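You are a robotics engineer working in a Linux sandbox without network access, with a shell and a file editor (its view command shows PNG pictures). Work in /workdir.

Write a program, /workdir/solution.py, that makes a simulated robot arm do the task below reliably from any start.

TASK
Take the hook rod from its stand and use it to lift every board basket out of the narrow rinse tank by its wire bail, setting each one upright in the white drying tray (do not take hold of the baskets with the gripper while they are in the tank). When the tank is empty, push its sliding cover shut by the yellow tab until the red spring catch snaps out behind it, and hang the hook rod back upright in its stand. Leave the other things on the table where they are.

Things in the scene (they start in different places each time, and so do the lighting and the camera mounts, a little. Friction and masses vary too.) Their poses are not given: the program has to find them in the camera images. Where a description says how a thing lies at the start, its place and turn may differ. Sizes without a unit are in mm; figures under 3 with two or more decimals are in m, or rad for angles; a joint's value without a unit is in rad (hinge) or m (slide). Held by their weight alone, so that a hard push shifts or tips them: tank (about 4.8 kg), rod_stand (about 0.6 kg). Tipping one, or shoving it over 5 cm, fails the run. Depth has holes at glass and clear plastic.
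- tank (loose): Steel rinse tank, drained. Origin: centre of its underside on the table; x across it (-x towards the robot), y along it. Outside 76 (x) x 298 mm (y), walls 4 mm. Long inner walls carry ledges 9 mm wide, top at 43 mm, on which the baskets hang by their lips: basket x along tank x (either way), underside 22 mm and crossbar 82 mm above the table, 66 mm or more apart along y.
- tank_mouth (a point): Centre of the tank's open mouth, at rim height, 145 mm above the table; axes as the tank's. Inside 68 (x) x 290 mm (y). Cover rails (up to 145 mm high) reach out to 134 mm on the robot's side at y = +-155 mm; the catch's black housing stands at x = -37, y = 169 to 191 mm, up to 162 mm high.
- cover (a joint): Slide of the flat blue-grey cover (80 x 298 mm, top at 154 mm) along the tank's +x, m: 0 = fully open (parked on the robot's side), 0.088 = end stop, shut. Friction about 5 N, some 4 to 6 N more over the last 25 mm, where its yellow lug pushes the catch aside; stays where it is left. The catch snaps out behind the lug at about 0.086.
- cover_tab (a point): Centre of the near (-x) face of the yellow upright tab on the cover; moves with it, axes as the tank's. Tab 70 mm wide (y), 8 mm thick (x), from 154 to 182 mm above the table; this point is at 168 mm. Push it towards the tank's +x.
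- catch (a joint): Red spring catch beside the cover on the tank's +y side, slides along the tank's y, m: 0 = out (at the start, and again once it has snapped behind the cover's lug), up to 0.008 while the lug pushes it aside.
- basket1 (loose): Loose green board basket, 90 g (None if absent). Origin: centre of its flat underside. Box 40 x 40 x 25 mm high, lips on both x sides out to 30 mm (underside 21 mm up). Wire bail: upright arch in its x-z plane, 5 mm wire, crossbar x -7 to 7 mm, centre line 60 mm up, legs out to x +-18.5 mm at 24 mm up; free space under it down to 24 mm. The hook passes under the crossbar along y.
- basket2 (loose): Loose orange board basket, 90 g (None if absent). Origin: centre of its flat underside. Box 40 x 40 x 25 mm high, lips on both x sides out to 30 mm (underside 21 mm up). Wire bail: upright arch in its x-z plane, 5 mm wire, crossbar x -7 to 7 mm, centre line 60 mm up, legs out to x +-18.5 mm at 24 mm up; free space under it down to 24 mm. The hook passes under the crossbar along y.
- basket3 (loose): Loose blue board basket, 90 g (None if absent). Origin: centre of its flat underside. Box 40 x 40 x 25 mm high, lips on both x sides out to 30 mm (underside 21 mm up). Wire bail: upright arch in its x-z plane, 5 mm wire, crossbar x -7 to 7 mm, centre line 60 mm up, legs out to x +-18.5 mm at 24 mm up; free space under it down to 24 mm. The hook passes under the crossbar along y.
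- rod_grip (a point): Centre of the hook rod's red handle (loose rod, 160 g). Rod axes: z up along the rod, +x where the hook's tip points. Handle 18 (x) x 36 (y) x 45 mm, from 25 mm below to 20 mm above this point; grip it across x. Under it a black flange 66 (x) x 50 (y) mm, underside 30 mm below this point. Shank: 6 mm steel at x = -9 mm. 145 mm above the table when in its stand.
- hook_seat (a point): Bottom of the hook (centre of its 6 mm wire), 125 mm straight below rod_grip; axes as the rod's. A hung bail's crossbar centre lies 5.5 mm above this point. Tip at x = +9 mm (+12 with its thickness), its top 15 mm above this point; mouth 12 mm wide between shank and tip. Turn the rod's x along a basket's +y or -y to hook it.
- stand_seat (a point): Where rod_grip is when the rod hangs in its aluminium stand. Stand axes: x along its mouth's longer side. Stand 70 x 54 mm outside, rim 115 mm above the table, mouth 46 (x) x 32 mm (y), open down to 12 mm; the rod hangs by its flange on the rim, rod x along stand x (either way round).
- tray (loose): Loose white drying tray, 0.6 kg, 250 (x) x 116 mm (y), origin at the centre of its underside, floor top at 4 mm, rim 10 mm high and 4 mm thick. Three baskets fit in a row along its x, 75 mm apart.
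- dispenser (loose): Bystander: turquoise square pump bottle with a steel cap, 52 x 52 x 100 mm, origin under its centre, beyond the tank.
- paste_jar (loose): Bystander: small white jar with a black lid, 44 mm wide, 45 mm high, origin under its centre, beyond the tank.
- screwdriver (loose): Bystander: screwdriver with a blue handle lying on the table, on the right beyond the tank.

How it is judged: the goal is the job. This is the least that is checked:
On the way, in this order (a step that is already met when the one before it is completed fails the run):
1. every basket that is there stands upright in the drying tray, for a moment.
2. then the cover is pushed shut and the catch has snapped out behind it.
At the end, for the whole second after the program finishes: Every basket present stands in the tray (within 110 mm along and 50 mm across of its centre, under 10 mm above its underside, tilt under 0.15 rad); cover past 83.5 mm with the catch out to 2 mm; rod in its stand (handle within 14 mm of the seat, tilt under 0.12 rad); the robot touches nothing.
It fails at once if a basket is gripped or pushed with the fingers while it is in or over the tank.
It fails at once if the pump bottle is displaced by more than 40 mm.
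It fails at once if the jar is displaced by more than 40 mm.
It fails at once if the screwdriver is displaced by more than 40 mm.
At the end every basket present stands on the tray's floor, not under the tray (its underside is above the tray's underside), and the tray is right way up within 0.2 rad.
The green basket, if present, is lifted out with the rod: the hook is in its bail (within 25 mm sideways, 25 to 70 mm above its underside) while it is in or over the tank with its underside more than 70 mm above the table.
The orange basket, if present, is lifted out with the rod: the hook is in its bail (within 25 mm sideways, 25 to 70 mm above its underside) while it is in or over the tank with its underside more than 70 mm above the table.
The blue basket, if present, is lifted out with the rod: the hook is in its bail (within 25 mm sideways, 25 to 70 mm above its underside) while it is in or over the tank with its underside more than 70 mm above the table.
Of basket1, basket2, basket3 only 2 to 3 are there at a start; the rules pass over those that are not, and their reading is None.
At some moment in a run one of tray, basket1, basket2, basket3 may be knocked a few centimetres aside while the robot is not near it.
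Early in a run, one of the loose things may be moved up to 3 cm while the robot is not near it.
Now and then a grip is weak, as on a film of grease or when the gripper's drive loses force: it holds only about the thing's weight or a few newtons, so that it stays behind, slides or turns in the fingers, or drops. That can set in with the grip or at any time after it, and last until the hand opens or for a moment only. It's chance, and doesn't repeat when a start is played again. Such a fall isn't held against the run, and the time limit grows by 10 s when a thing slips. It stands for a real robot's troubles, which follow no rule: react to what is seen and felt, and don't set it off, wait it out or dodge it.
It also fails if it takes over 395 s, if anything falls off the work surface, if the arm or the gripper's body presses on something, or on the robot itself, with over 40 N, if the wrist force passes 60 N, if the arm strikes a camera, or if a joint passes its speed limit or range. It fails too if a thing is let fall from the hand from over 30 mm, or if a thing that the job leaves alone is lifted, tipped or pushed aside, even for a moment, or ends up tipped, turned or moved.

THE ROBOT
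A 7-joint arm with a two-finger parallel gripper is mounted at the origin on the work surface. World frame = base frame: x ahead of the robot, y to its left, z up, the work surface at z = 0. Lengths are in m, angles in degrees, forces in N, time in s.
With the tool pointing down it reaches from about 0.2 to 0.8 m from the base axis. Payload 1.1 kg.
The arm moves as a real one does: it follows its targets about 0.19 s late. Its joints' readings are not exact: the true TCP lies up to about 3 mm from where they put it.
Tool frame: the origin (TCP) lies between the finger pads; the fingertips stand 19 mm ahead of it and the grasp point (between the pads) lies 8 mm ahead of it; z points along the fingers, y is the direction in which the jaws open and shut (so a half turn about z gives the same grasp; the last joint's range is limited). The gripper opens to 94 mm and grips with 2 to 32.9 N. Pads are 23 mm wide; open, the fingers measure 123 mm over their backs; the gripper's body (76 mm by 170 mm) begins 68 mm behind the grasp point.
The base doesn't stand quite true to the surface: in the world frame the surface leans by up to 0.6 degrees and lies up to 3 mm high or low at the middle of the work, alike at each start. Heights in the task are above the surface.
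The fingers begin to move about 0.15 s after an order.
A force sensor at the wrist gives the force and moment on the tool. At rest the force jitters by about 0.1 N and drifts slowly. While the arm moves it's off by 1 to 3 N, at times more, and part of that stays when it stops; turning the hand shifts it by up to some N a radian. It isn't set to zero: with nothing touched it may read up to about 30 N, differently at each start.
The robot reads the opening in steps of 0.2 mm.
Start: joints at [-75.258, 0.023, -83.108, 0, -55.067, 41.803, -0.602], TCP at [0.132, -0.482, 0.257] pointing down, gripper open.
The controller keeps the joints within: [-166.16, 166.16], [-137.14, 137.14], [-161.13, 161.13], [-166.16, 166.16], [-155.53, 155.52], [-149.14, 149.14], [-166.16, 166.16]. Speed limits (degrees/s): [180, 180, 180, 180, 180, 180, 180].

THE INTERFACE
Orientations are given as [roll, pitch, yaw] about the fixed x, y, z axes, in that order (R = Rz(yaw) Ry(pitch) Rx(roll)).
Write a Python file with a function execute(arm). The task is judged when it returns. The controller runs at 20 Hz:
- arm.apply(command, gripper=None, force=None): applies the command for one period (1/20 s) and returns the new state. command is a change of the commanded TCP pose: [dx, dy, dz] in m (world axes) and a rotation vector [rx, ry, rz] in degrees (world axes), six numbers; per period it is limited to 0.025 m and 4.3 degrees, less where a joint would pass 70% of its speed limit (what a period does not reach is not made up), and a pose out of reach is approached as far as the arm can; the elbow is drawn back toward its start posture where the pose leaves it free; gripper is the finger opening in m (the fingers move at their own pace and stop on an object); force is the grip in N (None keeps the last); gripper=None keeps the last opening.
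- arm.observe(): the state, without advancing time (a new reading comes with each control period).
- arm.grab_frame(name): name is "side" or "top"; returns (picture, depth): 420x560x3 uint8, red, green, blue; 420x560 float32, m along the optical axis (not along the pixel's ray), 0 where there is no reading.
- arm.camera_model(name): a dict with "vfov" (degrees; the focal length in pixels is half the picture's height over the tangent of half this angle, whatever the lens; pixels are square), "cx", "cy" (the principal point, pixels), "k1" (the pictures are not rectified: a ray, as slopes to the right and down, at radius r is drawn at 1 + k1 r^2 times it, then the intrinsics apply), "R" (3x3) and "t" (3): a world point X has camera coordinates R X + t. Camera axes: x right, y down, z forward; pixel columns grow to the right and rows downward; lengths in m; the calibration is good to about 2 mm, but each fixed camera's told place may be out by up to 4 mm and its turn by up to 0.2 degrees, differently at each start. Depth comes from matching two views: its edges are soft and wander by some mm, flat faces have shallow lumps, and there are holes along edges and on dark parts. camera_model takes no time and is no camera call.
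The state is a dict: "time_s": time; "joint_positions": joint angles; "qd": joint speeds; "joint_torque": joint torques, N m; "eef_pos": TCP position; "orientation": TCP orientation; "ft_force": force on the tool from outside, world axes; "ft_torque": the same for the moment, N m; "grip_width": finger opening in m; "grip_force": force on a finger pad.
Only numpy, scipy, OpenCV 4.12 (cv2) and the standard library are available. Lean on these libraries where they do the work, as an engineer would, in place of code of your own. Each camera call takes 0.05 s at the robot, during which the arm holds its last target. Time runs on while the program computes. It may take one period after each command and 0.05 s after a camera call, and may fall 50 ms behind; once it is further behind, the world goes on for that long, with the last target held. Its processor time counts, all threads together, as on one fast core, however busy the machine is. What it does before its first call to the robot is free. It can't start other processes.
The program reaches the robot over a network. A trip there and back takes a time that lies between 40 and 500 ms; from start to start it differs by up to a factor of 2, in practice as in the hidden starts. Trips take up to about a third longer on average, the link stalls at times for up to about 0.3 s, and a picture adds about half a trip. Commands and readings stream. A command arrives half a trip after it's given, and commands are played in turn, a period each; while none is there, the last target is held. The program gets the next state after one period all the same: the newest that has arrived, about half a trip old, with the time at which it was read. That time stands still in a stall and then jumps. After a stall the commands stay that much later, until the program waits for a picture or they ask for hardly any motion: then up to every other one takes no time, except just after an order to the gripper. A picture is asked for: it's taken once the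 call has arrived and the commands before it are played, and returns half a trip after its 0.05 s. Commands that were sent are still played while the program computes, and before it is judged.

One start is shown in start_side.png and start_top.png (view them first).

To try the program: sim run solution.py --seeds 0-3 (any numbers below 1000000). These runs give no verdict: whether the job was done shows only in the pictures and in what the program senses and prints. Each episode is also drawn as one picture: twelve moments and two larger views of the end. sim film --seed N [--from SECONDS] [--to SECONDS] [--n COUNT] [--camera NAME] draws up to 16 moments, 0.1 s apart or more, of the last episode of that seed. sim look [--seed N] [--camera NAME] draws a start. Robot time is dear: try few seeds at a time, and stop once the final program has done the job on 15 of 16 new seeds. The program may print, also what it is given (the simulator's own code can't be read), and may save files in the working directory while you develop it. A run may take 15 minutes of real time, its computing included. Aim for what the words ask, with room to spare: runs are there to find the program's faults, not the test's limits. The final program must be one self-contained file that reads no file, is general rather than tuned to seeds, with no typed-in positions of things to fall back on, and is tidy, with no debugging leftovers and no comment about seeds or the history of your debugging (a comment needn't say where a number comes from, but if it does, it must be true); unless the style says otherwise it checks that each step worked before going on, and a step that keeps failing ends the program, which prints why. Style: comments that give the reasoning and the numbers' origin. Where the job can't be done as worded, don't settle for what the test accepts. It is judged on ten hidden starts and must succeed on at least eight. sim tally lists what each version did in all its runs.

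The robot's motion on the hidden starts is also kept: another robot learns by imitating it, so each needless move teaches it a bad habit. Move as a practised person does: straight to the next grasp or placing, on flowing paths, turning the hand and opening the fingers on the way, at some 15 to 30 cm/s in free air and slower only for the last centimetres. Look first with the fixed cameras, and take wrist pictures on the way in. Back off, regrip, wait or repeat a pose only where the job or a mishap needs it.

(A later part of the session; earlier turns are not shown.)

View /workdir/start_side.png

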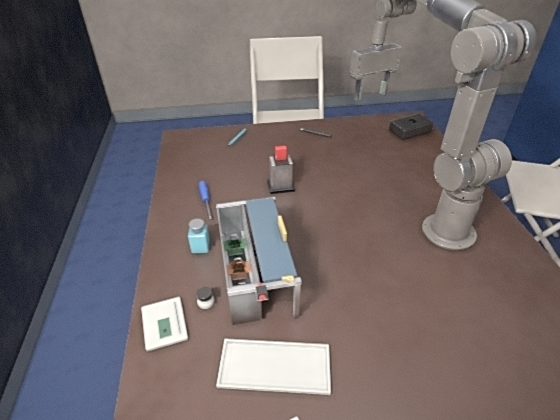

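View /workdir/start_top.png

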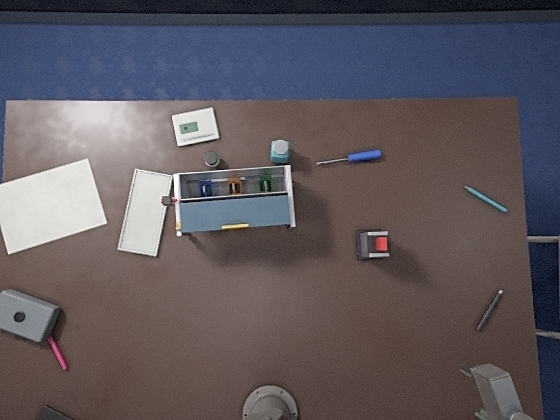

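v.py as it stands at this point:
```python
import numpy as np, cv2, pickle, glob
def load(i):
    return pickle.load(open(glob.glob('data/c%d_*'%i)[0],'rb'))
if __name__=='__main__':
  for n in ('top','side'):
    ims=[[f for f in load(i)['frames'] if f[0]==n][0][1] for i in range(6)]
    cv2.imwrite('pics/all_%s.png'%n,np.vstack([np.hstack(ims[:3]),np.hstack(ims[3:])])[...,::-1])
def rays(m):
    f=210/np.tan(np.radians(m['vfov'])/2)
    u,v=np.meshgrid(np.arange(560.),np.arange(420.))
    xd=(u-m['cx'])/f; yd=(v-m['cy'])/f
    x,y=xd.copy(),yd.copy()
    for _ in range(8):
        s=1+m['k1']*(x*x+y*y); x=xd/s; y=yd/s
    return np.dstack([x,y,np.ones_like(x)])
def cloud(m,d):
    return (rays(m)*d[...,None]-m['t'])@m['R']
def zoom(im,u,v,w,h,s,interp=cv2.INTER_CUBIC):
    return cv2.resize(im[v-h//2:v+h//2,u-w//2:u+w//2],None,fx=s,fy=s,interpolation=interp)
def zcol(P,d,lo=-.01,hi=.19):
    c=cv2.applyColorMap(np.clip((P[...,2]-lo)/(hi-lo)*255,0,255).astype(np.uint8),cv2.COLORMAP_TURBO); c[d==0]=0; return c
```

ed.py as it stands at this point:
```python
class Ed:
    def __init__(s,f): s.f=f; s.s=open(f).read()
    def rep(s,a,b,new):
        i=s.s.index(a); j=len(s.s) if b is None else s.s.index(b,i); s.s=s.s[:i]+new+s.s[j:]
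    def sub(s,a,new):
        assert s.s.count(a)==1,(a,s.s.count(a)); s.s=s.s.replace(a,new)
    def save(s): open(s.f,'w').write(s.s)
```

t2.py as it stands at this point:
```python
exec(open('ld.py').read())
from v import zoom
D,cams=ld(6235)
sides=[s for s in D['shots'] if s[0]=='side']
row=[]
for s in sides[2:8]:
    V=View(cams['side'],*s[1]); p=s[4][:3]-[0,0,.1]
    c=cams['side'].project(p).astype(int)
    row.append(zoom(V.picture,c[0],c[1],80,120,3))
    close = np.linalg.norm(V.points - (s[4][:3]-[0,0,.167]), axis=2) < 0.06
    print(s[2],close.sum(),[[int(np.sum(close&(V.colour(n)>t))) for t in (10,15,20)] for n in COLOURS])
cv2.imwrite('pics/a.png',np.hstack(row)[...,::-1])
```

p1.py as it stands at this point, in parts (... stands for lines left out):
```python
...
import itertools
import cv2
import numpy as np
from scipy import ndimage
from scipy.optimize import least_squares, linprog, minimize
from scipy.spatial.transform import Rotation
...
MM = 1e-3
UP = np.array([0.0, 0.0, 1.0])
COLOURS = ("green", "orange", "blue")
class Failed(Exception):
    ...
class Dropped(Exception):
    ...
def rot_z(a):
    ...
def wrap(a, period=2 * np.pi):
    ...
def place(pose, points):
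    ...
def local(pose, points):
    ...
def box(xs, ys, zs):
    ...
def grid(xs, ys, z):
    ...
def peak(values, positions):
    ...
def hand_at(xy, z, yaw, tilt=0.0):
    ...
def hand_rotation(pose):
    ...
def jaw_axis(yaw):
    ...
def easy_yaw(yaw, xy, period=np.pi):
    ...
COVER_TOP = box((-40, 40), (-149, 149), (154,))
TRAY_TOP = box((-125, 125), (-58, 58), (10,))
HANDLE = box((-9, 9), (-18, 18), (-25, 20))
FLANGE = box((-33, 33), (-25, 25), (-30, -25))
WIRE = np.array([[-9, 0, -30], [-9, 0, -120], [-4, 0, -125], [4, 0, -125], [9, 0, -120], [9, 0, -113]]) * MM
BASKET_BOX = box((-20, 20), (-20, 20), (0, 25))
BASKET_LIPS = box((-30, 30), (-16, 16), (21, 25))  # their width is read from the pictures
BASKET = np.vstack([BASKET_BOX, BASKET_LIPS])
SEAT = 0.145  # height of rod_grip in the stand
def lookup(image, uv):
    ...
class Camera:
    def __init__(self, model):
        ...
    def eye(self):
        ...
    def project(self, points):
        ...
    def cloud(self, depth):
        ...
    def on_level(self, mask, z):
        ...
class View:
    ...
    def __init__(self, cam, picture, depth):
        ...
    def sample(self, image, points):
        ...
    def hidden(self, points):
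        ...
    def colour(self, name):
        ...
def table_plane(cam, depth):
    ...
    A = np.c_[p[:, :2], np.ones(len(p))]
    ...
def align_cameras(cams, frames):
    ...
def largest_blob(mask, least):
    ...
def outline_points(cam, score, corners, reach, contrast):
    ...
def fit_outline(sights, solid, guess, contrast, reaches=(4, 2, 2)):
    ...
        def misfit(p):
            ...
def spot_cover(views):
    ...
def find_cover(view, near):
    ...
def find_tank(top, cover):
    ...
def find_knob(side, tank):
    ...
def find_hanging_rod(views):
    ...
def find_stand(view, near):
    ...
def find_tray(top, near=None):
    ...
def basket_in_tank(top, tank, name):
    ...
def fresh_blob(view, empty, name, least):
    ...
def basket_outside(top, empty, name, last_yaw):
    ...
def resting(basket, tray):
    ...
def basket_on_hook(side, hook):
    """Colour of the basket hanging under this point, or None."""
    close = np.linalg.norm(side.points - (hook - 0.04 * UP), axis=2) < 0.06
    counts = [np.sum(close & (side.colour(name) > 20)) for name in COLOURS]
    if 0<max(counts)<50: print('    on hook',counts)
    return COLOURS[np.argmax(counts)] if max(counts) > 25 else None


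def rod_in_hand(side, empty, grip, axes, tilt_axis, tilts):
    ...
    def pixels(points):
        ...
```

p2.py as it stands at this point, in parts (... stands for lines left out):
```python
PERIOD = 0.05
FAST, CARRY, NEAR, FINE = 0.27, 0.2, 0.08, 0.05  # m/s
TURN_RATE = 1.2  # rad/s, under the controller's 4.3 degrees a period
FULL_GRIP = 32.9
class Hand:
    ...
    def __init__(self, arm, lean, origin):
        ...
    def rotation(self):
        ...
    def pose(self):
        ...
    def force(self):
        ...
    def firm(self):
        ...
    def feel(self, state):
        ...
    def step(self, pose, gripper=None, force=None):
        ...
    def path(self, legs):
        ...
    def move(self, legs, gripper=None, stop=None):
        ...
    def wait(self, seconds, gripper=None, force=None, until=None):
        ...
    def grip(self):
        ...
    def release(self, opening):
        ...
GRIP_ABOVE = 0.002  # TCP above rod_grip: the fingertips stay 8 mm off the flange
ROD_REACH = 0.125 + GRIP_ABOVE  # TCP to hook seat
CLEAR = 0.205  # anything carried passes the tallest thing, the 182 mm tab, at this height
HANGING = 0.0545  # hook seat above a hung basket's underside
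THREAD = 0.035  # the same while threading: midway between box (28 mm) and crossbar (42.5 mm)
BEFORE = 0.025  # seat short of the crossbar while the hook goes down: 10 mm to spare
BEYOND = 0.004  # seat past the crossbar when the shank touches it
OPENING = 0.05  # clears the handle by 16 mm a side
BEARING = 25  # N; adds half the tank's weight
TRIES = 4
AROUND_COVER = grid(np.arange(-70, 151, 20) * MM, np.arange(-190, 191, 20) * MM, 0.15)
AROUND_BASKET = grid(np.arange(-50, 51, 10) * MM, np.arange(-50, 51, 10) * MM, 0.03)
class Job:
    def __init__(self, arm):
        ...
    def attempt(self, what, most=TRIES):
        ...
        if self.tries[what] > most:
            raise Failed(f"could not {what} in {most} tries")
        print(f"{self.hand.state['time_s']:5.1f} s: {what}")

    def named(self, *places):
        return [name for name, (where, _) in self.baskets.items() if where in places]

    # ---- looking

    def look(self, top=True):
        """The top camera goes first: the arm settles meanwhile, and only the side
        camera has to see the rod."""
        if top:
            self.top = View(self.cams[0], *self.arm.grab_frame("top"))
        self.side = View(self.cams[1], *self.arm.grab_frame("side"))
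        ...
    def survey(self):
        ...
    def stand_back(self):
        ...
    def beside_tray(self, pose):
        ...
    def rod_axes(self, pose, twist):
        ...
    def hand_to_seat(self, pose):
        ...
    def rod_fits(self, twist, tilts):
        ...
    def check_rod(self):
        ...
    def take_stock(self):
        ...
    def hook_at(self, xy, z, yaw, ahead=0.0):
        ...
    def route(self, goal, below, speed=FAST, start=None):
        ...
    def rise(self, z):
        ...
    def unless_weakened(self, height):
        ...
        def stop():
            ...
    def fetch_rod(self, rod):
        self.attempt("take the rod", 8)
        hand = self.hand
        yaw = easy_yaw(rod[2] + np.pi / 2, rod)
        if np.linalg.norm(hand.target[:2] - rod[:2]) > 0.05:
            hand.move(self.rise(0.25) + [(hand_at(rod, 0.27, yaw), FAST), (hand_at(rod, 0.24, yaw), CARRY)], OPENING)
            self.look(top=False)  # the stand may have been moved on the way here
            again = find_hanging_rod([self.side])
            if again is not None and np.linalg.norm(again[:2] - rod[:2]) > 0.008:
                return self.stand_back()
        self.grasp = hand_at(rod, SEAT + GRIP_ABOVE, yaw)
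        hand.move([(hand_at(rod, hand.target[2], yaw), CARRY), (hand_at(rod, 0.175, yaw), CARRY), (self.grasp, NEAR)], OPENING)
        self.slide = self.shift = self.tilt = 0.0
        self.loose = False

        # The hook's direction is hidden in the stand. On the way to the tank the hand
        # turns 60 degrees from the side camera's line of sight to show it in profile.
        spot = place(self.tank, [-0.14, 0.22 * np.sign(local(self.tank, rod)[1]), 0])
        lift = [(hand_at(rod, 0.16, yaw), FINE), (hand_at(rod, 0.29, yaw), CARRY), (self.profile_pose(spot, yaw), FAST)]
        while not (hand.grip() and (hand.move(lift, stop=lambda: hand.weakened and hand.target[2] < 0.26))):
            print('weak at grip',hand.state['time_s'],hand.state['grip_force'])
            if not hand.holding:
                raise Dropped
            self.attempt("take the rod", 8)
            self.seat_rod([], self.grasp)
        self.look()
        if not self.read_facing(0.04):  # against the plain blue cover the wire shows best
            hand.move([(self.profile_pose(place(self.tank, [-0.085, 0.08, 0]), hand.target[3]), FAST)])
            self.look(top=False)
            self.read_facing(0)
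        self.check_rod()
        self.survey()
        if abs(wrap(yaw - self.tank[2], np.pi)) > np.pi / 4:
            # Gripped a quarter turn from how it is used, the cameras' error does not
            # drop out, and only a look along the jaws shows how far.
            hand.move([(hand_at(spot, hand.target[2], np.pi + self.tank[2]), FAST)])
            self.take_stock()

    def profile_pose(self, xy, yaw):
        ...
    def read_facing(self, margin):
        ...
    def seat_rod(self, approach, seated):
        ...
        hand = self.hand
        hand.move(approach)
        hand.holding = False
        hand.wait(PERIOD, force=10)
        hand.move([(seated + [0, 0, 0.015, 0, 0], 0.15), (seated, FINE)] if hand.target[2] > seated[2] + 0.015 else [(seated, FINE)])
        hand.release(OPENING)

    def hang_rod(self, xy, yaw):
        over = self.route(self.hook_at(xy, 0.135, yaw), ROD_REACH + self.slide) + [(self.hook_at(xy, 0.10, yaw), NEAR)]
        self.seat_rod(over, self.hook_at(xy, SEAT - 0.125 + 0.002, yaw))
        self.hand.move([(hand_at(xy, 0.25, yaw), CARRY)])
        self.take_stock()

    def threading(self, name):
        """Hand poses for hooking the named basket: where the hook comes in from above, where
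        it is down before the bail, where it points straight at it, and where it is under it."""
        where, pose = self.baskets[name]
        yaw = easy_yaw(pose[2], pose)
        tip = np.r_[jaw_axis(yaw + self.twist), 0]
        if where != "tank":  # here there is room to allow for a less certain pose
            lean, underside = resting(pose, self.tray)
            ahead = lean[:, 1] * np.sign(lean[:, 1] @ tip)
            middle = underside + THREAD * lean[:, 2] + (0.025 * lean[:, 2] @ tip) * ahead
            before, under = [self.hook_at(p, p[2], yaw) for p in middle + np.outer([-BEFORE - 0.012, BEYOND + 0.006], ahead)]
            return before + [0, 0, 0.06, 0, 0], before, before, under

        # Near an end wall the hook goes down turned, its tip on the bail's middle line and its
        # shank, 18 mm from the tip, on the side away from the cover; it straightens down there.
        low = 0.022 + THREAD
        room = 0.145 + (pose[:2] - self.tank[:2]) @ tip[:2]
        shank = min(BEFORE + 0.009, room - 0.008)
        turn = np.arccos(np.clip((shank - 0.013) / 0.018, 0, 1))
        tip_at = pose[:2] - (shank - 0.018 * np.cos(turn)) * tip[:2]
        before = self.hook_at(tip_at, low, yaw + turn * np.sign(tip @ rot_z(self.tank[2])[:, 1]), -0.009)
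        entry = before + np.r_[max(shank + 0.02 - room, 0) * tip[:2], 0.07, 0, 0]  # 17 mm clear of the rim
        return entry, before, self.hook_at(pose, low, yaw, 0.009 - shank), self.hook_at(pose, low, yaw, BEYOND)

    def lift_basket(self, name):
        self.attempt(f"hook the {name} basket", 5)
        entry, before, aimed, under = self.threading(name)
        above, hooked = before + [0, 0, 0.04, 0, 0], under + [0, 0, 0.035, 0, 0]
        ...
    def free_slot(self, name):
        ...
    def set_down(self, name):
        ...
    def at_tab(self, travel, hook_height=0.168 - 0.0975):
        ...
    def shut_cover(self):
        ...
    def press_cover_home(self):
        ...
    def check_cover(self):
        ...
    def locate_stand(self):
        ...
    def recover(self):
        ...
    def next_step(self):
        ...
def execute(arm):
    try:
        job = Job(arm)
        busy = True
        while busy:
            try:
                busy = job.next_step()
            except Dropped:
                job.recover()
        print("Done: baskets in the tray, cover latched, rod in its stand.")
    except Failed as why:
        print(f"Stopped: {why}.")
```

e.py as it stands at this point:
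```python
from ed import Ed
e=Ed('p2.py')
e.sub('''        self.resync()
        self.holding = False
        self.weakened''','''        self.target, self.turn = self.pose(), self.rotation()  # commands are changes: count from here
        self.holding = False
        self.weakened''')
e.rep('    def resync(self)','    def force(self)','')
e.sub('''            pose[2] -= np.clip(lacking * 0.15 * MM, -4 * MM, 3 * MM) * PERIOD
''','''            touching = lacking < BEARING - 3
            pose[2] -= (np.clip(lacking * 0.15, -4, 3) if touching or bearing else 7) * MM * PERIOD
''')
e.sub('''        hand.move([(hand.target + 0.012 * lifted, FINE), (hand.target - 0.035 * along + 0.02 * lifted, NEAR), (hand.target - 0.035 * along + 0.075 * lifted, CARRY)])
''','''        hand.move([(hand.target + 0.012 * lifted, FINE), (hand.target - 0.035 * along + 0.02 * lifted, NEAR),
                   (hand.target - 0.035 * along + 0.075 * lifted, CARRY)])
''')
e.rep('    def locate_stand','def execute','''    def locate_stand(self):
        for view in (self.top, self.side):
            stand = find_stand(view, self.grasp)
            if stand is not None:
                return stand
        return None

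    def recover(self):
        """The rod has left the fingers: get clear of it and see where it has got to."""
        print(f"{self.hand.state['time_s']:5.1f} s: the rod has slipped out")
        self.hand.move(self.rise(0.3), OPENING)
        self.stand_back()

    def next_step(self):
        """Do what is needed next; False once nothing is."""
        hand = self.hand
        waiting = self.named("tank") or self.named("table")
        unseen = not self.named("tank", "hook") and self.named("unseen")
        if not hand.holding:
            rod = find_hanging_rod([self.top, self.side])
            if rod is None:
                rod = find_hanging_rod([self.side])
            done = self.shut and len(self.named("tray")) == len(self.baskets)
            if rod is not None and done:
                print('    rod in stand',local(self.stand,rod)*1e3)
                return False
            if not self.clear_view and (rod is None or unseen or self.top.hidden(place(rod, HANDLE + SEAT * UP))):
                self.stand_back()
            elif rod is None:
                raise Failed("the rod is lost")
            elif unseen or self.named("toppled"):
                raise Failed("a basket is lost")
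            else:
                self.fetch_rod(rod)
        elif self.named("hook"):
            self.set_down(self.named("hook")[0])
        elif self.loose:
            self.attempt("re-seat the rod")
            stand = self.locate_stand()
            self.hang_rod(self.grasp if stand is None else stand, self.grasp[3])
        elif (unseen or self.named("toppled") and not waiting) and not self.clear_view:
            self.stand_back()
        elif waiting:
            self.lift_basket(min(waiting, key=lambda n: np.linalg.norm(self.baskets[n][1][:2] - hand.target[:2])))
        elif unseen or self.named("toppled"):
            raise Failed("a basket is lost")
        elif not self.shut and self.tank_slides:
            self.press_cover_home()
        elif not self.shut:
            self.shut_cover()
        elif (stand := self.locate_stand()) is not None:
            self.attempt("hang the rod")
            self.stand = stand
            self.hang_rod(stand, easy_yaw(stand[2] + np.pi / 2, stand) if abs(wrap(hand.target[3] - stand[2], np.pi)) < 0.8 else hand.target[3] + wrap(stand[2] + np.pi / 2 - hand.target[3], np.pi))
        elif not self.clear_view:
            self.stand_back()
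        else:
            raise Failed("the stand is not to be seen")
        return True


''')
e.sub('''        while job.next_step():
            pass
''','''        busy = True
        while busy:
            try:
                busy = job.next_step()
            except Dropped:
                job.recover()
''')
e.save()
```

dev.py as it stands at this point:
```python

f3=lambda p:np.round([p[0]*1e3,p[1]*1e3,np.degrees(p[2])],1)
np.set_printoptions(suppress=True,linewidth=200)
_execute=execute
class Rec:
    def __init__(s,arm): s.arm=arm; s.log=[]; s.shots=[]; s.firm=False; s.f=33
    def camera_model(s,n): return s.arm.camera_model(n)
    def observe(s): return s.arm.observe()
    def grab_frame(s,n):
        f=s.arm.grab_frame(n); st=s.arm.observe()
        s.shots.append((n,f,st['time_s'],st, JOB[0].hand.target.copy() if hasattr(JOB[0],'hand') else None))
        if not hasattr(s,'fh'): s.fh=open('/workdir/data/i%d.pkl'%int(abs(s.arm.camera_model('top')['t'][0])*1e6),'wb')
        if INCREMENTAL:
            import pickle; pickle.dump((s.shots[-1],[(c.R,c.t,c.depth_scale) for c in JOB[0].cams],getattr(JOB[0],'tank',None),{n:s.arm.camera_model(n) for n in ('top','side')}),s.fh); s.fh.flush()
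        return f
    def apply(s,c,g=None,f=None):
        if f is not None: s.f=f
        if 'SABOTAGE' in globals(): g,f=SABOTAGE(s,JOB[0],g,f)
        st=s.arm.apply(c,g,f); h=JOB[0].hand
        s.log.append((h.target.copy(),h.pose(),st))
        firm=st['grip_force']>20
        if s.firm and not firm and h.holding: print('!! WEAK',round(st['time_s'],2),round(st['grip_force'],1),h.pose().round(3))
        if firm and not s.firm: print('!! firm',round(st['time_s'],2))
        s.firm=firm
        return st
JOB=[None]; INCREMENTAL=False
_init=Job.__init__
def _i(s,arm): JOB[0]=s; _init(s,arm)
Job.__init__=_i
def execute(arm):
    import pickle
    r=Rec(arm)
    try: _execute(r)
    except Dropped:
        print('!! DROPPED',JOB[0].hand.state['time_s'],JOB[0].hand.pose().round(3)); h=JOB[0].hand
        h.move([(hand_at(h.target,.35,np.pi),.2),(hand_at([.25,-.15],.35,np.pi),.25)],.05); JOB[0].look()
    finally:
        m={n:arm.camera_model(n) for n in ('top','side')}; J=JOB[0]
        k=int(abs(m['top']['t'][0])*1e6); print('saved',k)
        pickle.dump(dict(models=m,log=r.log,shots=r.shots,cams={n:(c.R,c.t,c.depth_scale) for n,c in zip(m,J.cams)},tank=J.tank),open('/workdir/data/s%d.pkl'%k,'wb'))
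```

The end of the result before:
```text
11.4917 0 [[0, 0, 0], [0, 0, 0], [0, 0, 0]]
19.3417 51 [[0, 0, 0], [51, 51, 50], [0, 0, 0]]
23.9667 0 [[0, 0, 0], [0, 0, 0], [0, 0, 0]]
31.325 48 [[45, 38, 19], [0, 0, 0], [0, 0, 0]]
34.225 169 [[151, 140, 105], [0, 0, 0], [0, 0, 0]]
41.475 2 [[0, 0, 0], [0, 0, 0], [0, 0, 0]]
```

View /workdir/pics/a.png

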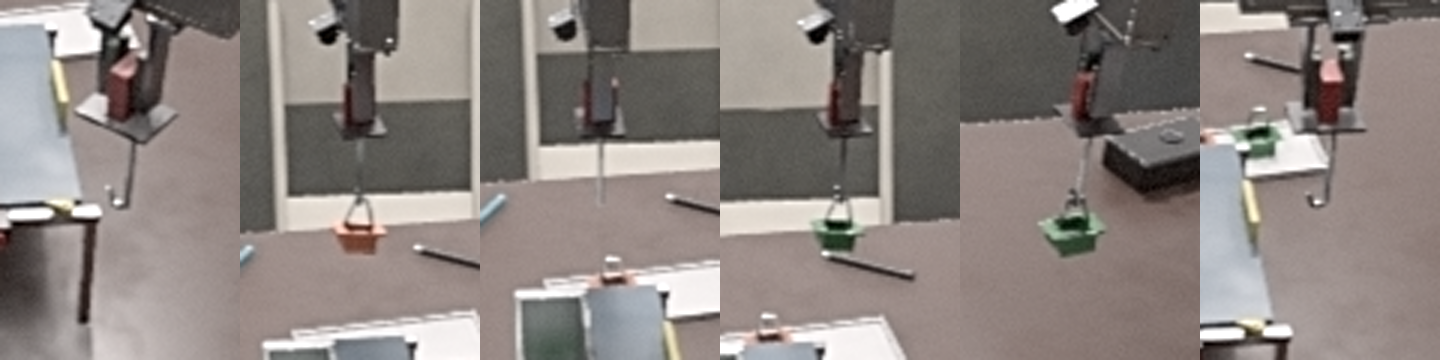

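```bash
cd /workdir; cat > t2.py <<'E'
exec(open('ld.py').read())
import glob,re
for k in (6235,33049,20798,5683,10343,5178,4503,27979,8269,34500,5180):
    D,cams=ld(k)
    V=lambda s:View(cams[s[0]],*s[1])
    sh=D['shots']; t0,s0=V(sh[0]),V(sh[1]); t1,s1=V(sh[-2]),V(sh[-1])
    r0=find_hanging_rod([t0,s0]); print(k,'start',f3(r0),'top',f3(find_hanging_rod([t0])),'side',f3(find_hanging_rod([s0])))
    tt=[V(s) for s in sh if s[0]=='top'][-2]; ss=[V(s) for s in sh if s[0]=='side'][-2]
    print('   stand',f3(find_stand(tt,r0)),f3(find_stand(ss,r0)))
    print('   end',f3(find_hanging_rod([t1,s1])),f3(find_hanging_rod([t1])),f3(find_hanging_rod([s1])), 'hand',sh[-1][4].round(4))
E
python3 t2.py
```

```text
6235 start [490.3 347.7 124.2] top [491.1 347.4 116.4] side [489.2 347.6 131.5]
   stand [491.4 345.9  23.2] [490.2 347.8  23.1]
   end [495.3 339.   22. ] [496.7 338.9  17.7] [494.  339.1  11.1] hand [0.4914 0.3459 0.25   5.1176 0.    ]
33049 start [ 540.8 -404.5   88.2] top [ 541.4 -403.5   79.2] side [ 539.4 -407.9   65.4]
   stand [ 541.3 -402.8  -11.8] None
   end [ 543.7 -404.7   -3.2] [ 543.9 -404.7   -6.8] None hand [ 0.5413 -0.4028  0.25    1.3643  0.    ]
20798 start [ 439.9 -429.8   49.9] top [ 440.9 -429.6   56. ] side [ 438.2 -436.6   70.7]
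   stand [ 440.2 -429.2  -29.1] None
   end [ 441.3 -432.7  156.9] [ 441.8 -431.7  -23.4] None hand [ 0.4402 -0.4292  0.25    1.0628  0.    ]
5683 start [462.8 289.6  93.9] top [463.5 289.4  91.4] side [462.3 290.3  81.6]
   stand [463.2 288.2   4.3] [462.2 290.4   4.8]
   end [466.5 287.8   1.6] [467.3 287.4   4.2] [465.  287.9  -4. ] hand [0.4632 0.2882 0.25   4.7875 0.    ]
10343 start None top None side [503.5 404.   87.5]
Traceback (most recent call last):
  File "/workdir/t2.py", line 9, in <module>
    print('   stand',f3(find_stand(tt,r0)),f3(find_stand(ss,r0)))
                        ~~~~~~~~~~^^^^^^^
  File "<string>", line 320, in find_stand
TypeError: 'NoneType' object is not subscriptable
```

```bash
cd /workdir; cat > t2.py <<'E'
exec(open('ld.py').read())
from v import zoom
rows=[]
for k in (6235,5683):
    D,cams=ld(k)
    V=lambda s:View(cams[s[0]],*s[1])
    sh=D['shots']; t0,s0=V(sh[0]),V(sh[1]); t1,s1=V(sh[-2]),V(sh[-1])
    r0=find_hanging_rod([t0,s0])
    tt=[V(s) for s in sh if s[0]=='top'][-2]; ss=[V(s) for s in sh if s[0]=='side'][-2]
    row=[]
    for v in (t0,tt,t1,s0,ss,s1):
        c=v.cam.project(np.r_[r0[:2],.11]).astype(int); row.append(zoom(v.picture,c[0],c[1],60,70,4))
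    rows.append(np.hstack(row))
cv2.imwrite('pics/a.png',np.vstack(rows)[...,::-1])
E
python3 t2.py
```

View /workdir/pics/a.png

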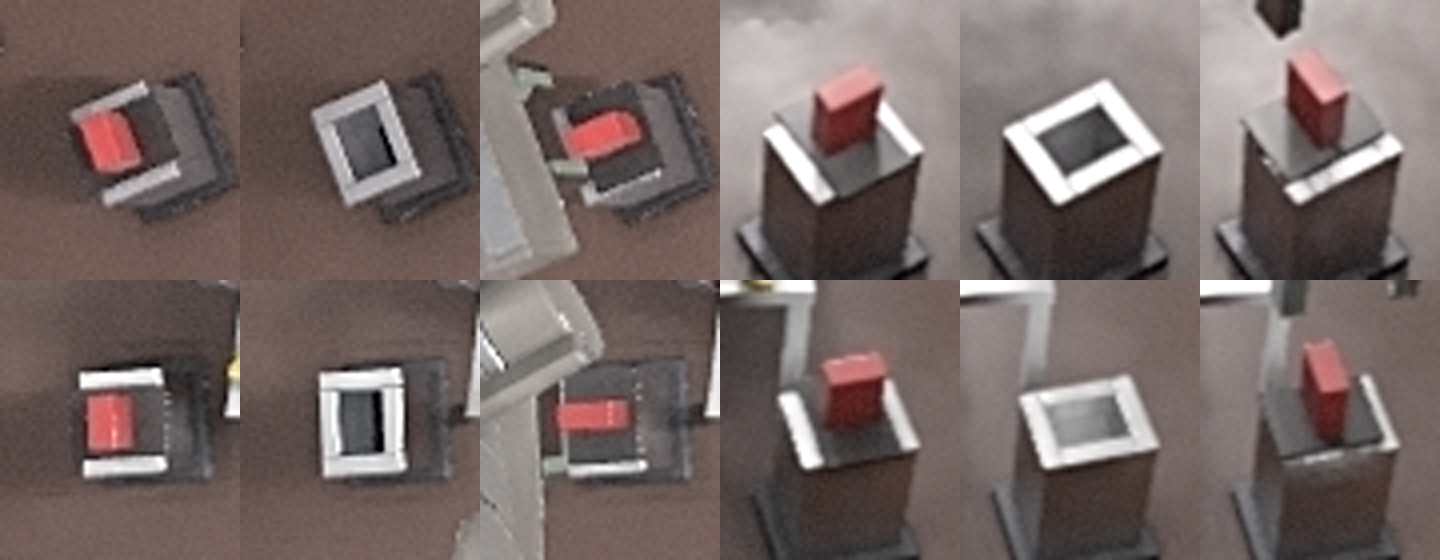

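```bash
cd /workdir; cat > e.py <<'E'
from ed import Ed
e=Ed('p1.py')
e.sub('''    counts = [np.sum(close & (side.colour(name) > 20)) for name in COLOURS]
    if 0<max(counts)<50: print('    on hook',counts)
    return COLOURS[np.argmax(counts)] if max(counts) > 25 else None''','''    counts = [np.sum(close & (side.colour(name) > 10)) for name in COLOURS]
    if 0<max(counts)<50: print('    on hook',counts)
    return COLOURS[np.argmax(counts)] if max(counts) > 10 else None  # far off, only some 40 pixels have depth''')
e.save()
e=Ed('p2.py')
e.rep('    def hang_rod','    def threading','''    def hang_rod(self, xy, yaw):
        over = self.route(self.hook_at(xy, 0.135, yaw), ROD_REACH + self.slide)
        self.seat_rod(over + [(self.hook_at(xy, 0.10, yaw), NEAR)], self.hook_at(xy, SEAT - 0.125 + 0.002, yaw))
        self.hand.move([(hand_at(xy, 0.25, yaw), CARRY)])
        self.take_stock()

    def reseat_rod(self):
        """Put a loose rod back as it was taken, to grip it afresh."""
        self.attempt("re-seat the rod")
        stand = self.locate_stand()
        moved = stand is not None and np.linalg.norm(stand[:2] - self.grasp[:2]) > 0.006
        self.hang_rod(stand if moved else self.grasp, self.grasp[3])

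    def put_rod_away(self, stand):
        self.attempt("hang the rod")
        self.stand = stand
        if not self.loose:
            self.shift = 0.0  # it was the cameras' error, which does not turn with the hand
        # Rod x along stand x, by the shorter turn as long as the last joint has room.
        yaws = easy_yaw(stand[2] + np.pi / 2, stand) + np.array([-np.pi, 0, np.pi])
        yaws = yaws[abs(yaws - np.pi - np.arctan2(stand[1], stand[0])) < np.radians(150)]
        self.hang_rod(stand, yaws[np.argmin(abs(yaws - self.hand.target[3]))])

    def show_rod(self, xy):
        """Hold the rod with the jaws towards the side camera, which then sees any slip."""
        self.hand.move(self.route(hand_at(xy, CLEAR + ROD_REACH, np.pi + self.tank[2], -self.tilt), ROD_REACH))
        self.take_stock()

''')
e.sub('''            hand.move([(hand_at(spot, hand.target[2], np.pi + self.tank[2]), FAST)])
            self.take_stock()
''','''            self.show_rod(spot)
''')
e.rep('    def next_step','def execute','''    def with_empty_hand(self):
        """Fetch the rod, unless all is done: then return True."""
        rod = find_hanging_rod([self.top, self.side])
        if rod is None:
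            rod = find_hanging_rod([self.side])
        if rod is not None and self.only_rod_left() and self.stand is not None:
            print('    rod in stand',local(self.stand,rod)*1e3)
            if np.linalg.norm(rod[:2] - self.stand[:2]) < 0.011:
                return True
        doubt = rod is None or self.missing() or self.top.hidden(place(rod, HANDLE + SEAT * UP))
        if doubt and not self.clear_view:
            self.stand_back()
        elif rod is None:
            raise Failed("the rod is lost")
        else:
            self.fetch_rod(rod)
        return False

    def with_rod(self):
        hand = self.hand
        waiting = self.named("tank") or self.named("table")
        if self.named("hook"):
            self.set_down(self.named("hook")[0])
        elif hand.weakened:
            self.show_rod(hand.target)
        elif self.loose and not self.only_rod_left():
            self.reseat_rod()
        elif self.missing() and not self.clear_view:
            self.stand_back()
        elif waiting:
            self.lift_basket(min(waiting, key=lambda n: np.linalg.norm(self.baskets[n][1][:2] - hand.target[:2])))
        elif self.missing():
            raise Failed(f"the {self.missing()[0]} basket has fallen over or is lost")
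        elif not self.shut and self.tank_slides:
            self.press_cover_home()
        elif not self.shut:
            self.shut_cover()
        elif (stand := self.locate_stand()) is not None:
            self.put_rod_away(stand)
        elif not self.clear_view:
            self.stand_back()
        else:
            raise Failed("the stand is not to be seen")

    def run(self):
        """Each step ends with a look, and the next is chosen from what was seen."""
        while True:
            try:
                if self.hand.holding:
                    self.with_rod()
                elif self.with_empty_hand():
                    return
            except Dropped:
                self.recover()


''')
e.rep('        job = Job(arm)','        print("Done','        Job(arm).run()\n')
e.sub('''    # ---- looking
''','''    def missing(self):
        """Baskets unaccounted for. While the tank is being emptied, the arm may well hide some."""
        return [] if self.named("tank", "hook") else self.named("unseen", "toppled")

    def only_rod_left(self):
        return self.shut and len(self.named("tray")) == len(self.baskets)

    # ---- looking
''')
e.save()
E
python3 e.py; cat p1.py p2.py dev.py > exp.py; for s in 100 101 102 103; do sim run exp.py --seeds $s > out_$s.txt 2>&1 & done; wait; for s in 100 101 102 103; do cut -c1-220 out_$s.txt; done
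```

```text
seed 100: ran (68.66 s, 1.29 s of it while the program computed)
  peaks (forces smoothed over 0.04 s; joint_speed as a share of its limit): {'wrist_N': 10.24, 'joint_speed': 0.36}
  printed:
      1.0 s: take the rod
    !! firm 5.73
        facing 0.184 0.208
        facing 0.227 0.313
        rod [ 0.31 -7.21  2.02  0.  ] [ 0.31 -7.21  2.02  0.  ] False
        on hook [np.int64(0), np.int64(0), np.int64(20)]
        [624.6  19.   -7.9] True [561.5 324.7  -5. ] {'green': ('tank', [636.9, 114.6, -7.9]), 'orange': ('tank', [626.0, 17.4, -7.9]), 'blue': ('hook', [614.6, -62.2, -7.9])}
     11.1 s: set the blue basket down
        rod [ 0.45 -2.84 -2.97  0.  ] [ 0.45 -2.84 -2.97  0.  ] False
        [624.6  19.   -7.9] True [561.9 324.1  -5.3] {'green': ('tank', [636.9, 114.3, -7.9]), 'orange': ('tank', [625.8, 17.1, -7.9]), 'blue': ('tank', [617.7, -58.6, -7.9])}
     16.6 s: hook the green basket
        rod [ 0.32 -4.11 -2.8   0.  ] [ 0.32 -4.11 -2.8   0.  ] False
        [624.6  19.   -7.9] True [561.4 324.5  -5.1] {'green': ('hook', [636.9, 114.3, -7.9]), 'orange': ('tank', [626.3, 17.0, -7.9]), 'blue': ('tank', [616.9, -58.2, -7.9])}
     22.9 s: set the green basket down
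        rod [ 0.46 -1.42 -2.99  0.  ] [ 0.46 -1.42 -2.99  0.  ] False
        [624.6  19.   -7.9] True [561.5 324.1  -5.2] {'green': ('unseen', [641.0, 317.3, 174.9]), 'orange': ('tank', [624.7, 17.3, -7.9]), 'blue': ('tank', [617.2, -58.4, -7.9])}
     27.4 s: hook the orange basket
        rod [ 0.32 -4.11 -4.3   0.  ] [ 0.32 -4.11 -4.3   0.  ] False
        outside green [ 0.6448  0.321  -0.1347] 0.79 0.45
        [624.6  19.   -7.9] True [561.3 324.3  -4.7] {'green': ('tray', [644.8, 321.0, -7.7]), 'orange': ('hook', [624.7, 17.3, -7.9]), 'blue': ('tank', [616.9, -58.4, -7.9])}
     34.9 s: set the orange basket down
        rod [ 0.32 -4.26 -3.34  0.  ] [ 0.32 -4.26 -3.34  0.  ] False
        [624.6  19.   -7.9] True [561.3 324.1  -5.1] {'green': ('tray', [645.0, 321.0, -7.0]), 'orange': ('unseen', [481.6, 330.8, 175.3]), 'blue': ('tank', [617.7, -58.6, -7.9])}
     39.6 s: hook the blue basket
        rod [ 0.31 -4.11 -1.17 -3.  ] [ 0.3  -4.11 -4.98  0.  ] False
        [624.6  19.   -7.9] True [561.3 324.7  -5. ] {'green': ('tray', [645.4, 320.3, -5.0]), 'orange': ('tray', [484.6, 331.7, 174.2]), 'blue': ('hook', [617.7, -58.6, -7.9])}
     47.7 s: set the blue basket down
        rod [ 0.2  -7.41 -5.71  0.  ] [ 0.2  -7.41 -5.71  0.  ] False
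        [624.6  19.   -7.9] True [561.4 324.8  -5. ] {'green': ('tray', [645.1, 321.3, -8.6]), 'orange': ('tray', [484.5, 331.7, -5.8]), 'blue': ('tray', [563.9, 329.5, 0.3])}
     53.3 s: shut the cover
        met -0.005446925781847852
        cover [-0.86584838  0.77415954] 1.0488472531818838 0.27865756651063167
     60.5 s: hang the rod
        [625.7  18.9  -7.9] True [561.4 324.7  -5. ] {'green': ('tray', [645.1, 321.5, -8.3]), 'orange': ('tray', [484.6, 331.7, -6.3]), 'blue': ('tray', [563.8, 329.7, 0.1])}
        rod in stand [-0.74815289 -9.93486173]
    Done: baskets in the tray, cover latched, rod in its stand.
    saved 42354
seed 100 drawn, picture: /workdir/pics/film_38_100.png
1 run
seed 101: ran (65.46 s, 0.88 s of it while the program computed)
  peaks (forces smoothed over 0.04 s; joint_speed as a share of its limit): {'wrist_N': 29.8, 'joint_speed': 0.44}
  printed:
      1.2 s: take the rod
    !! firm 7.85
    !! WEAK 8.07 11.5 [ 0.437  0.368  0.148  2.855 -0.002]
    weak at grip 8.0667 11.473970264196396
      8.1 s: take the rod
    !! firm 10.67
    !! WEAK 12.63 15.6 [ 0.446  0.337  0.295  2.72  -0.003]
    !! firm 12.72
        facing 0.34 0.447
        rod [ 0.45  4.42 -2.12  0.  ] [ 0.45  4.42 -2.12  0.  ] False
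        [656.6 -84.6   1.7] True [ 537.6 -433.1    4.3] {'green': ('tank', [655.3, 9.5, 1.7]), 'orange': ('tank', [655.1, -169.3, 1.7])}
     14.2 s: hook the green basket
        rod [ 0.45 -1.75  0.07  0.  ] [ 0.45 -1.75  0.07  0.  ] False
        [656.6 -84.6   1.7] True [ 537.6 -432.9    4.4] {'green': ('hook', [655.3, 9.5, 1.7]), 'orange': ('tank', [655.1, -169.2, 1.7])}
     22.2 s: set the green basket down
        rod [ 0.36  0.    3.21 -3.  ] [ 0.36 -0.   -1.6   0.  ] False
        [656.6 -84.6   1.7] False [ 537.6 -432.9    4.4] {'green': ('unseen', [582.5, -429.5, 184.4]), 'orange': ('tank', [655.1, -169.2, 1.7])}
     26.5 s: hook the orange basket
        rod [ 0.4   0.   -1.68  0.  ] [ 0.4   0.   -1.68  0.  ] False
        outside green [ 0.5533 -0.4467  3.1657] 0.88 0.55
        [656.6 -84.6   1.7] True [ 498.9 -450.7    4.5] {'green': ('tray', [553.3, -446.7, 181.4]), 'orange': ('hook', [655.1, -169.2, 1.7])}
     33.6 s: set the orange basket down
        rod [ 0.29 -1.55 -4.01  0.  ] [ 0.29 -1.55 -4.01  0.  ] False
        outside green [ 0.5534 -0.4471  3.1698] 0.91 0.57
        [656.6 -84.6   1.7] True [ 498.9 -450.9    4.4] {'green': ('tray', [553.4, -447.1, 181.6]), 'orange': ('tray', [454.2, -453.7, 6.9])}
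     39.4 s: shut the cover
        met -0.004423006348404426
        cover [-14.03254566  -1.26505057] 15.705021421753427 1.4838764896146217
     46.5 s: press the cover home
        cover [ 1.72681105 -1.17671896] -0.9877657111098461 -1.8255875012535838
     56.9 s: hang the rod
        outside green [ 0.5535 -0.4467  3.1542] 0.91 0.59
        [671.3 -84.1   1.7] True [ 498.9 -450.9    4.5] {'green': ('tray', [553.5, -446.7, 180.7]), 'orange': ('tray', [454.1, -453.5, 186.6])}
        rod in stand [ 3.69643431 -3.5150661 ]
    Done: baskets in the tray, cover latched, rod in its stand.
    saved 40335
seed 101 drawn, picture: /workdir/pics/film_40_101.png
1 run
seed 102: ran (77.68 s, 1.36 s of it while the program computed)
  peaks (forces smoothed over 0.04 s; joint_speed as a share of its limit): {'wrist_N': 34.92, 'joint_speed': 0.49}
  printed:
      0.9 s: take the rod
    !! firm 7.89
    !! WEAK 8.09 11.6 [ 0.482  0.4    0.148  3.221 -0.003]
    weak at grip 8.0917 11.577628254890442
      8.1 s: take the rod
    !! firm 10.52
        facing 0.317 0.41
        rod [ 0.41 -5.64 -1.91  0.  ] [ 0.41 -5.64 -1.91  0.  ] False
        [537.8  32.2  -3.2] True [ 447.4 -330.6   -3.6] {'green': ('tank', [537.8, 36.8, -3.2]), 'orange': ('tank', [536.0, -35.8, -3.2]), 'blue': ('tank', [544.1, 114.1, -3.2])}
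     13.8 s: hook the blue basket
        rod [ 0.5  -6.6  -1.66  0.  ] [ 0.5  -6.6  -1.66  0.  ] False
        [537.8  32.2  -3.2] True [ 447.2 -330.6   -3.7] {'green': ('tank', [537.9, 37.0, -3.2]), 'orange': ('tank', [536.0, -35.8, -3.2]), 'blue': ('hook', [544.1, 114.1, -3.2])}
     21.6 s: set the blue basket down
        rod [ 0.39 -6.51 -0.14  0.  ] [ 0.39 -6.51 -0.14  0.  ] False
        [537.8  32.2  -3.2] False [ 447.2 -330.6   -3.7] {'green': ('tank', [537.8, 37.0, -3.2]), 'orange': ('tank', [535.9, -35.7, -3.2]), 'blue': ('unseen', [527.0, -335.7, 176.3])}
     26.2 s: hook the orange basket
        rod [ 0.51 -6.61 -0.68  0.  ] [ 0.51 -6.61 -0.68  0.  ] False
        [537.9  31.7  -3.4] True [ 447.7 -330.2   -3.9] {'green': ('tank', [537.8, 37.0, -3.4]), 'orange': ('hook', [535.9, -35.7, -3.2]), 'blue': ('tray', [523.6, -338.2, 176.1])}
     33.4 s: set the orange basket down
        rod [ 0.38 -6.52 -0.58  0.  ] [ 0.38 -6.52 -0.58  0.  ] False
        [537.9  31.7  -3.4] True [ 447.6 -330.3   -3.9] {'green': ('tank', [537.8, 37.1, -3.4]), 'orange': ('unseen', [367.9, -324.7, 176.1]), 'blue': ('tray', [523.5, -338.2, 176.5])}
     37.9 s: hook the green basket
        rod [ 0.54 -6.6  -1.94  0.  ] [ 0.54 -6.6  -1.94  0.  ] False
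        [537.9  31.7  -3.4] True [ 447.5 -330.1   -3.7] {'green': ('hook', [537.8, 37.1, -3.4]), 'orange': ('tray', [366.8, -330.0, 178.3]), 'blue': ('tray', [523.6, -338.2, 176.4])}
     45.7 s: set the green basket down
        rod [ 0.35 -7.38 -5.96  0.  ] [ 0.35 -7.38 -5.96  0.  ] False
        [537.9  31.7  -3.4] True [ 447.4 -330.6   -3.6] {'green': ('tray', [446.0, -335.4, 170.6]), 'orange': ('tray', [366.8, -329.8, 178.4]), 'blue': ('tray', [523.3, -338.3, 176.6])}
     51.4 s: shut the cover
        met -0.005254425130859041
        cover [-18.36854743   0.98614538] 20.22899889056501 0.7101914359777528
     58.2 s: press the cover home
        cover [0.77150111 0.8235746 ] 1.9409240217120733 -0.8533833447372519
     69.5 s: hang the rod
        [560.   30.4  -3.4] True [ 447.4 -330.6   -3.6] {'green': ('tray', [446.0, -335.2, 172.0]), 'orange': ('tray', [366.9, -330.0, 178.6]), 'blue': ('tray', [523.3, -338.1, 176.5])}
        rod in stand [3.65537119 1.83106619]
    Done: baskets in the tray, cover latched, rod in its stand.
    saved 31935
seed 102 drawn, picture: /workdir/pics/film_41_102.png
1 run
seed 103: ran (100.54 s, 1.73 s of it while the program computed)
  peaks (forces smoothed over 0.04 s; joint_speed as a share of its limit): {'wrist_N': 31.78, 'joint_speed': 0.55}
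  printed:
      1.2 s: take the rod
    !! firm 5.97
    !! WEAK 6.15 8.2 [ 0.452 -0.303  0.148  3.577 -0.003]
    weak at grip 6.15 8.202179074287415
      6.2 s: take the rod
    !! firm 8.72
        facing 0.236 0.284
        rod [ 0.28  0.   -1.37  0.  ] [ 0.28  0.   -1.37  0.  ] False
        [570.9 108.    6.2] True [419.8 345.9   5.7] {'green': ('tank', [563.1, 190.0, 6.2]), 'orange': ('tank', [566.8, 115.0, 6.2]), 'blue': ('tank', [580.4, 29.0, 6.2])}
     12.1 s: hook the blue basket
        rod [0.35 4.1  1.35 0.  ] [0.35 4.1  1.35 0.  ] False
        [570.9 108.    6.2] True [419.8 345.7   5.5] {'green': ('tank', [563.1, 189.9, 6.2]), 'orange': ('tank', [566.3, 115.0, 6.2]), 'blue': ('hook', [580.4, 29.0, 6.2])}
     19.6 s: set the blue basket down
        rod [ 0.29  4.24 -2.39  3.  ] [0.28 2.83 2.13 0.  ] False
        [570.9 108.    6.2] True [419.8 345.8   5.7] {'green': ('tank', [563.0, 189.9, 6.2]), 'orange': ('tank', [575.5, 79.7, 6.2]), 'blue': ('tray', [497.8, 359.3, 5.6])}
     24.1 s: hook the green basket
        rod [0.41 2.74 2.56 0.  ] [0.41 2.74 2.56 0.  ] False
        [570.9 108.    6.2] True [419.9 345.5   6.1] {'green': ('hook', [563.0, 189.9, 6.2]), 'orange': ('tank', [575.7, 79.9, 6.2]), 'blue': ('tray', [497.5, 359.2, 4.4])}
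     30.9 s: set the green basket down
        rod [0.38 4.25 2.74 0.  ] [0.38 4.25 2.74 0.  ] False
        on hook [np.int64(0), np.int64(3), np.int64(0)]
        [570.9 108.    6.2] True [419.8 345.6   5.9] {'green': ('tray', [341.2, 344.7, 3.7]), 'orange': ('tank', [573.9, 79.7, 6.2]), 'blue': ('tray', [497.6, 359.2, 4.9])}
     35.5 s: hook the orange basket
        rod [0.37 2.74 1.41 0.  ] [0.37 2.74 1.41 0.  ] False
        [570.9 108.    6.2] True [419.8 345.5   5.8] {'green': ('tray', [341.5, 344.8, 4.4]), 'orange': ('hook', [573.9, 79.7, 6.2]), 'blue': ('tray', [497.6, 359.2, 4.1])}
     43.2 s: set the orange basket down
        rod [ 0.32  2.92 -2.01  0.  ] [ 0.32  2.92 -2.01  0.  ] False
        [570.9 108.    6.2] True [419.8 345.9   5.7] {'green': ('tray', [341.1, 345.0, 3.5]), 'orange': ('unseen', [419.8, 345.5, 185.8]), 'blue': ('tray', [497.6, 359.3, 5.5])}
        rod [ 0.38 -1.47 -5.26  0.  ] [ 0.38 -1.47 -5.26  0.  ] False
        [570.9 108.    6.2] True [419.8 345.9   5.7] {'green': ('tray', [341.0, 345.0, 3.8]), 'orange': ('tray', [419.2, 352.3, 2.7]), 'blue': ('tray', [497.4, 359.2, 3.5])}
     53.5 s: shut the cover
        met -0.004881218758496105
        cover [-14.86955435   0.00920035] 14.494219127984858 5.643298849103862
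     63.2 s: press the cover home
        cover [2.54079237 0.29420201] 1.020006772956307 1.5665099350061773
     73.6 s: hang the rod
        [586.3 109.7   6.2] True [419.9 345.9   5.8] {'green': ('tray', [341.0, 344.8, 3.4]), 'orange': ('unseen', [419.2, 352.3, 2.7]), 'blue': ('tray', [497.5, 359.2, 3.1])}
        [586.3 109.7   6.2] True [419.8 345.9   5.8] {'green': ('tray', [341.0, 345.1, 3.8]), 'orange': ('unseen', [419.2, 352.3, 2.7]), 'blue': ('tray', [497.4, 359.1, 2.8])}
     83.2 s: take the rod
    !! firm 87.46
        facing 0.214 0.217
        facing 0.086 0.131
        rod [ 0.13 -5.63 -1.59  0.  ] [ 0.13 -5.63 -1.59  0.  ] False
        [586.3 109.7   6.2] True [419.9 345.9   5.8] {'green': ('tray', [341.0, 344.8, 3.7]), 'orange': ('unseen', [419.2, 352.3, 2.7]), 'blue': ('tray', [497.5, 359.1, 3.7])}
        rod [ 0.28  1.54 -6.7   0.  ] [ 0.28  1.54 -6.7   0.  ] False
        [586.3 109.7   6.2] True [419.9 345.9   5.8] {'green': ('tray', [341.2, 344.8, 3.4]), 'orange': ('unseen', [419.2, 352.3, 2.7]), 'blue': ('tray', [497.4, 359.2, 2.9])}
        rod [ 0.34  1.53 -5.03  0.  ] [ 0.34  1.53 -5.03  0.  ] False
        [586.3 109.7   6.2] True [419.9 345.9   5.8] {'green': ('tray', [341.0, 344.8, 3.7]), 'orange': ('unseen', [419.2, 352.3, 2.7]), 'blue': ('tray', [497.6, 359.1, 3.6])}
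    Stopped: the orange basket has fallen over or is lost.
    saved 1225
seed 103 drawn, picture: /workdir/pics/film_39_103.png
1 run
```

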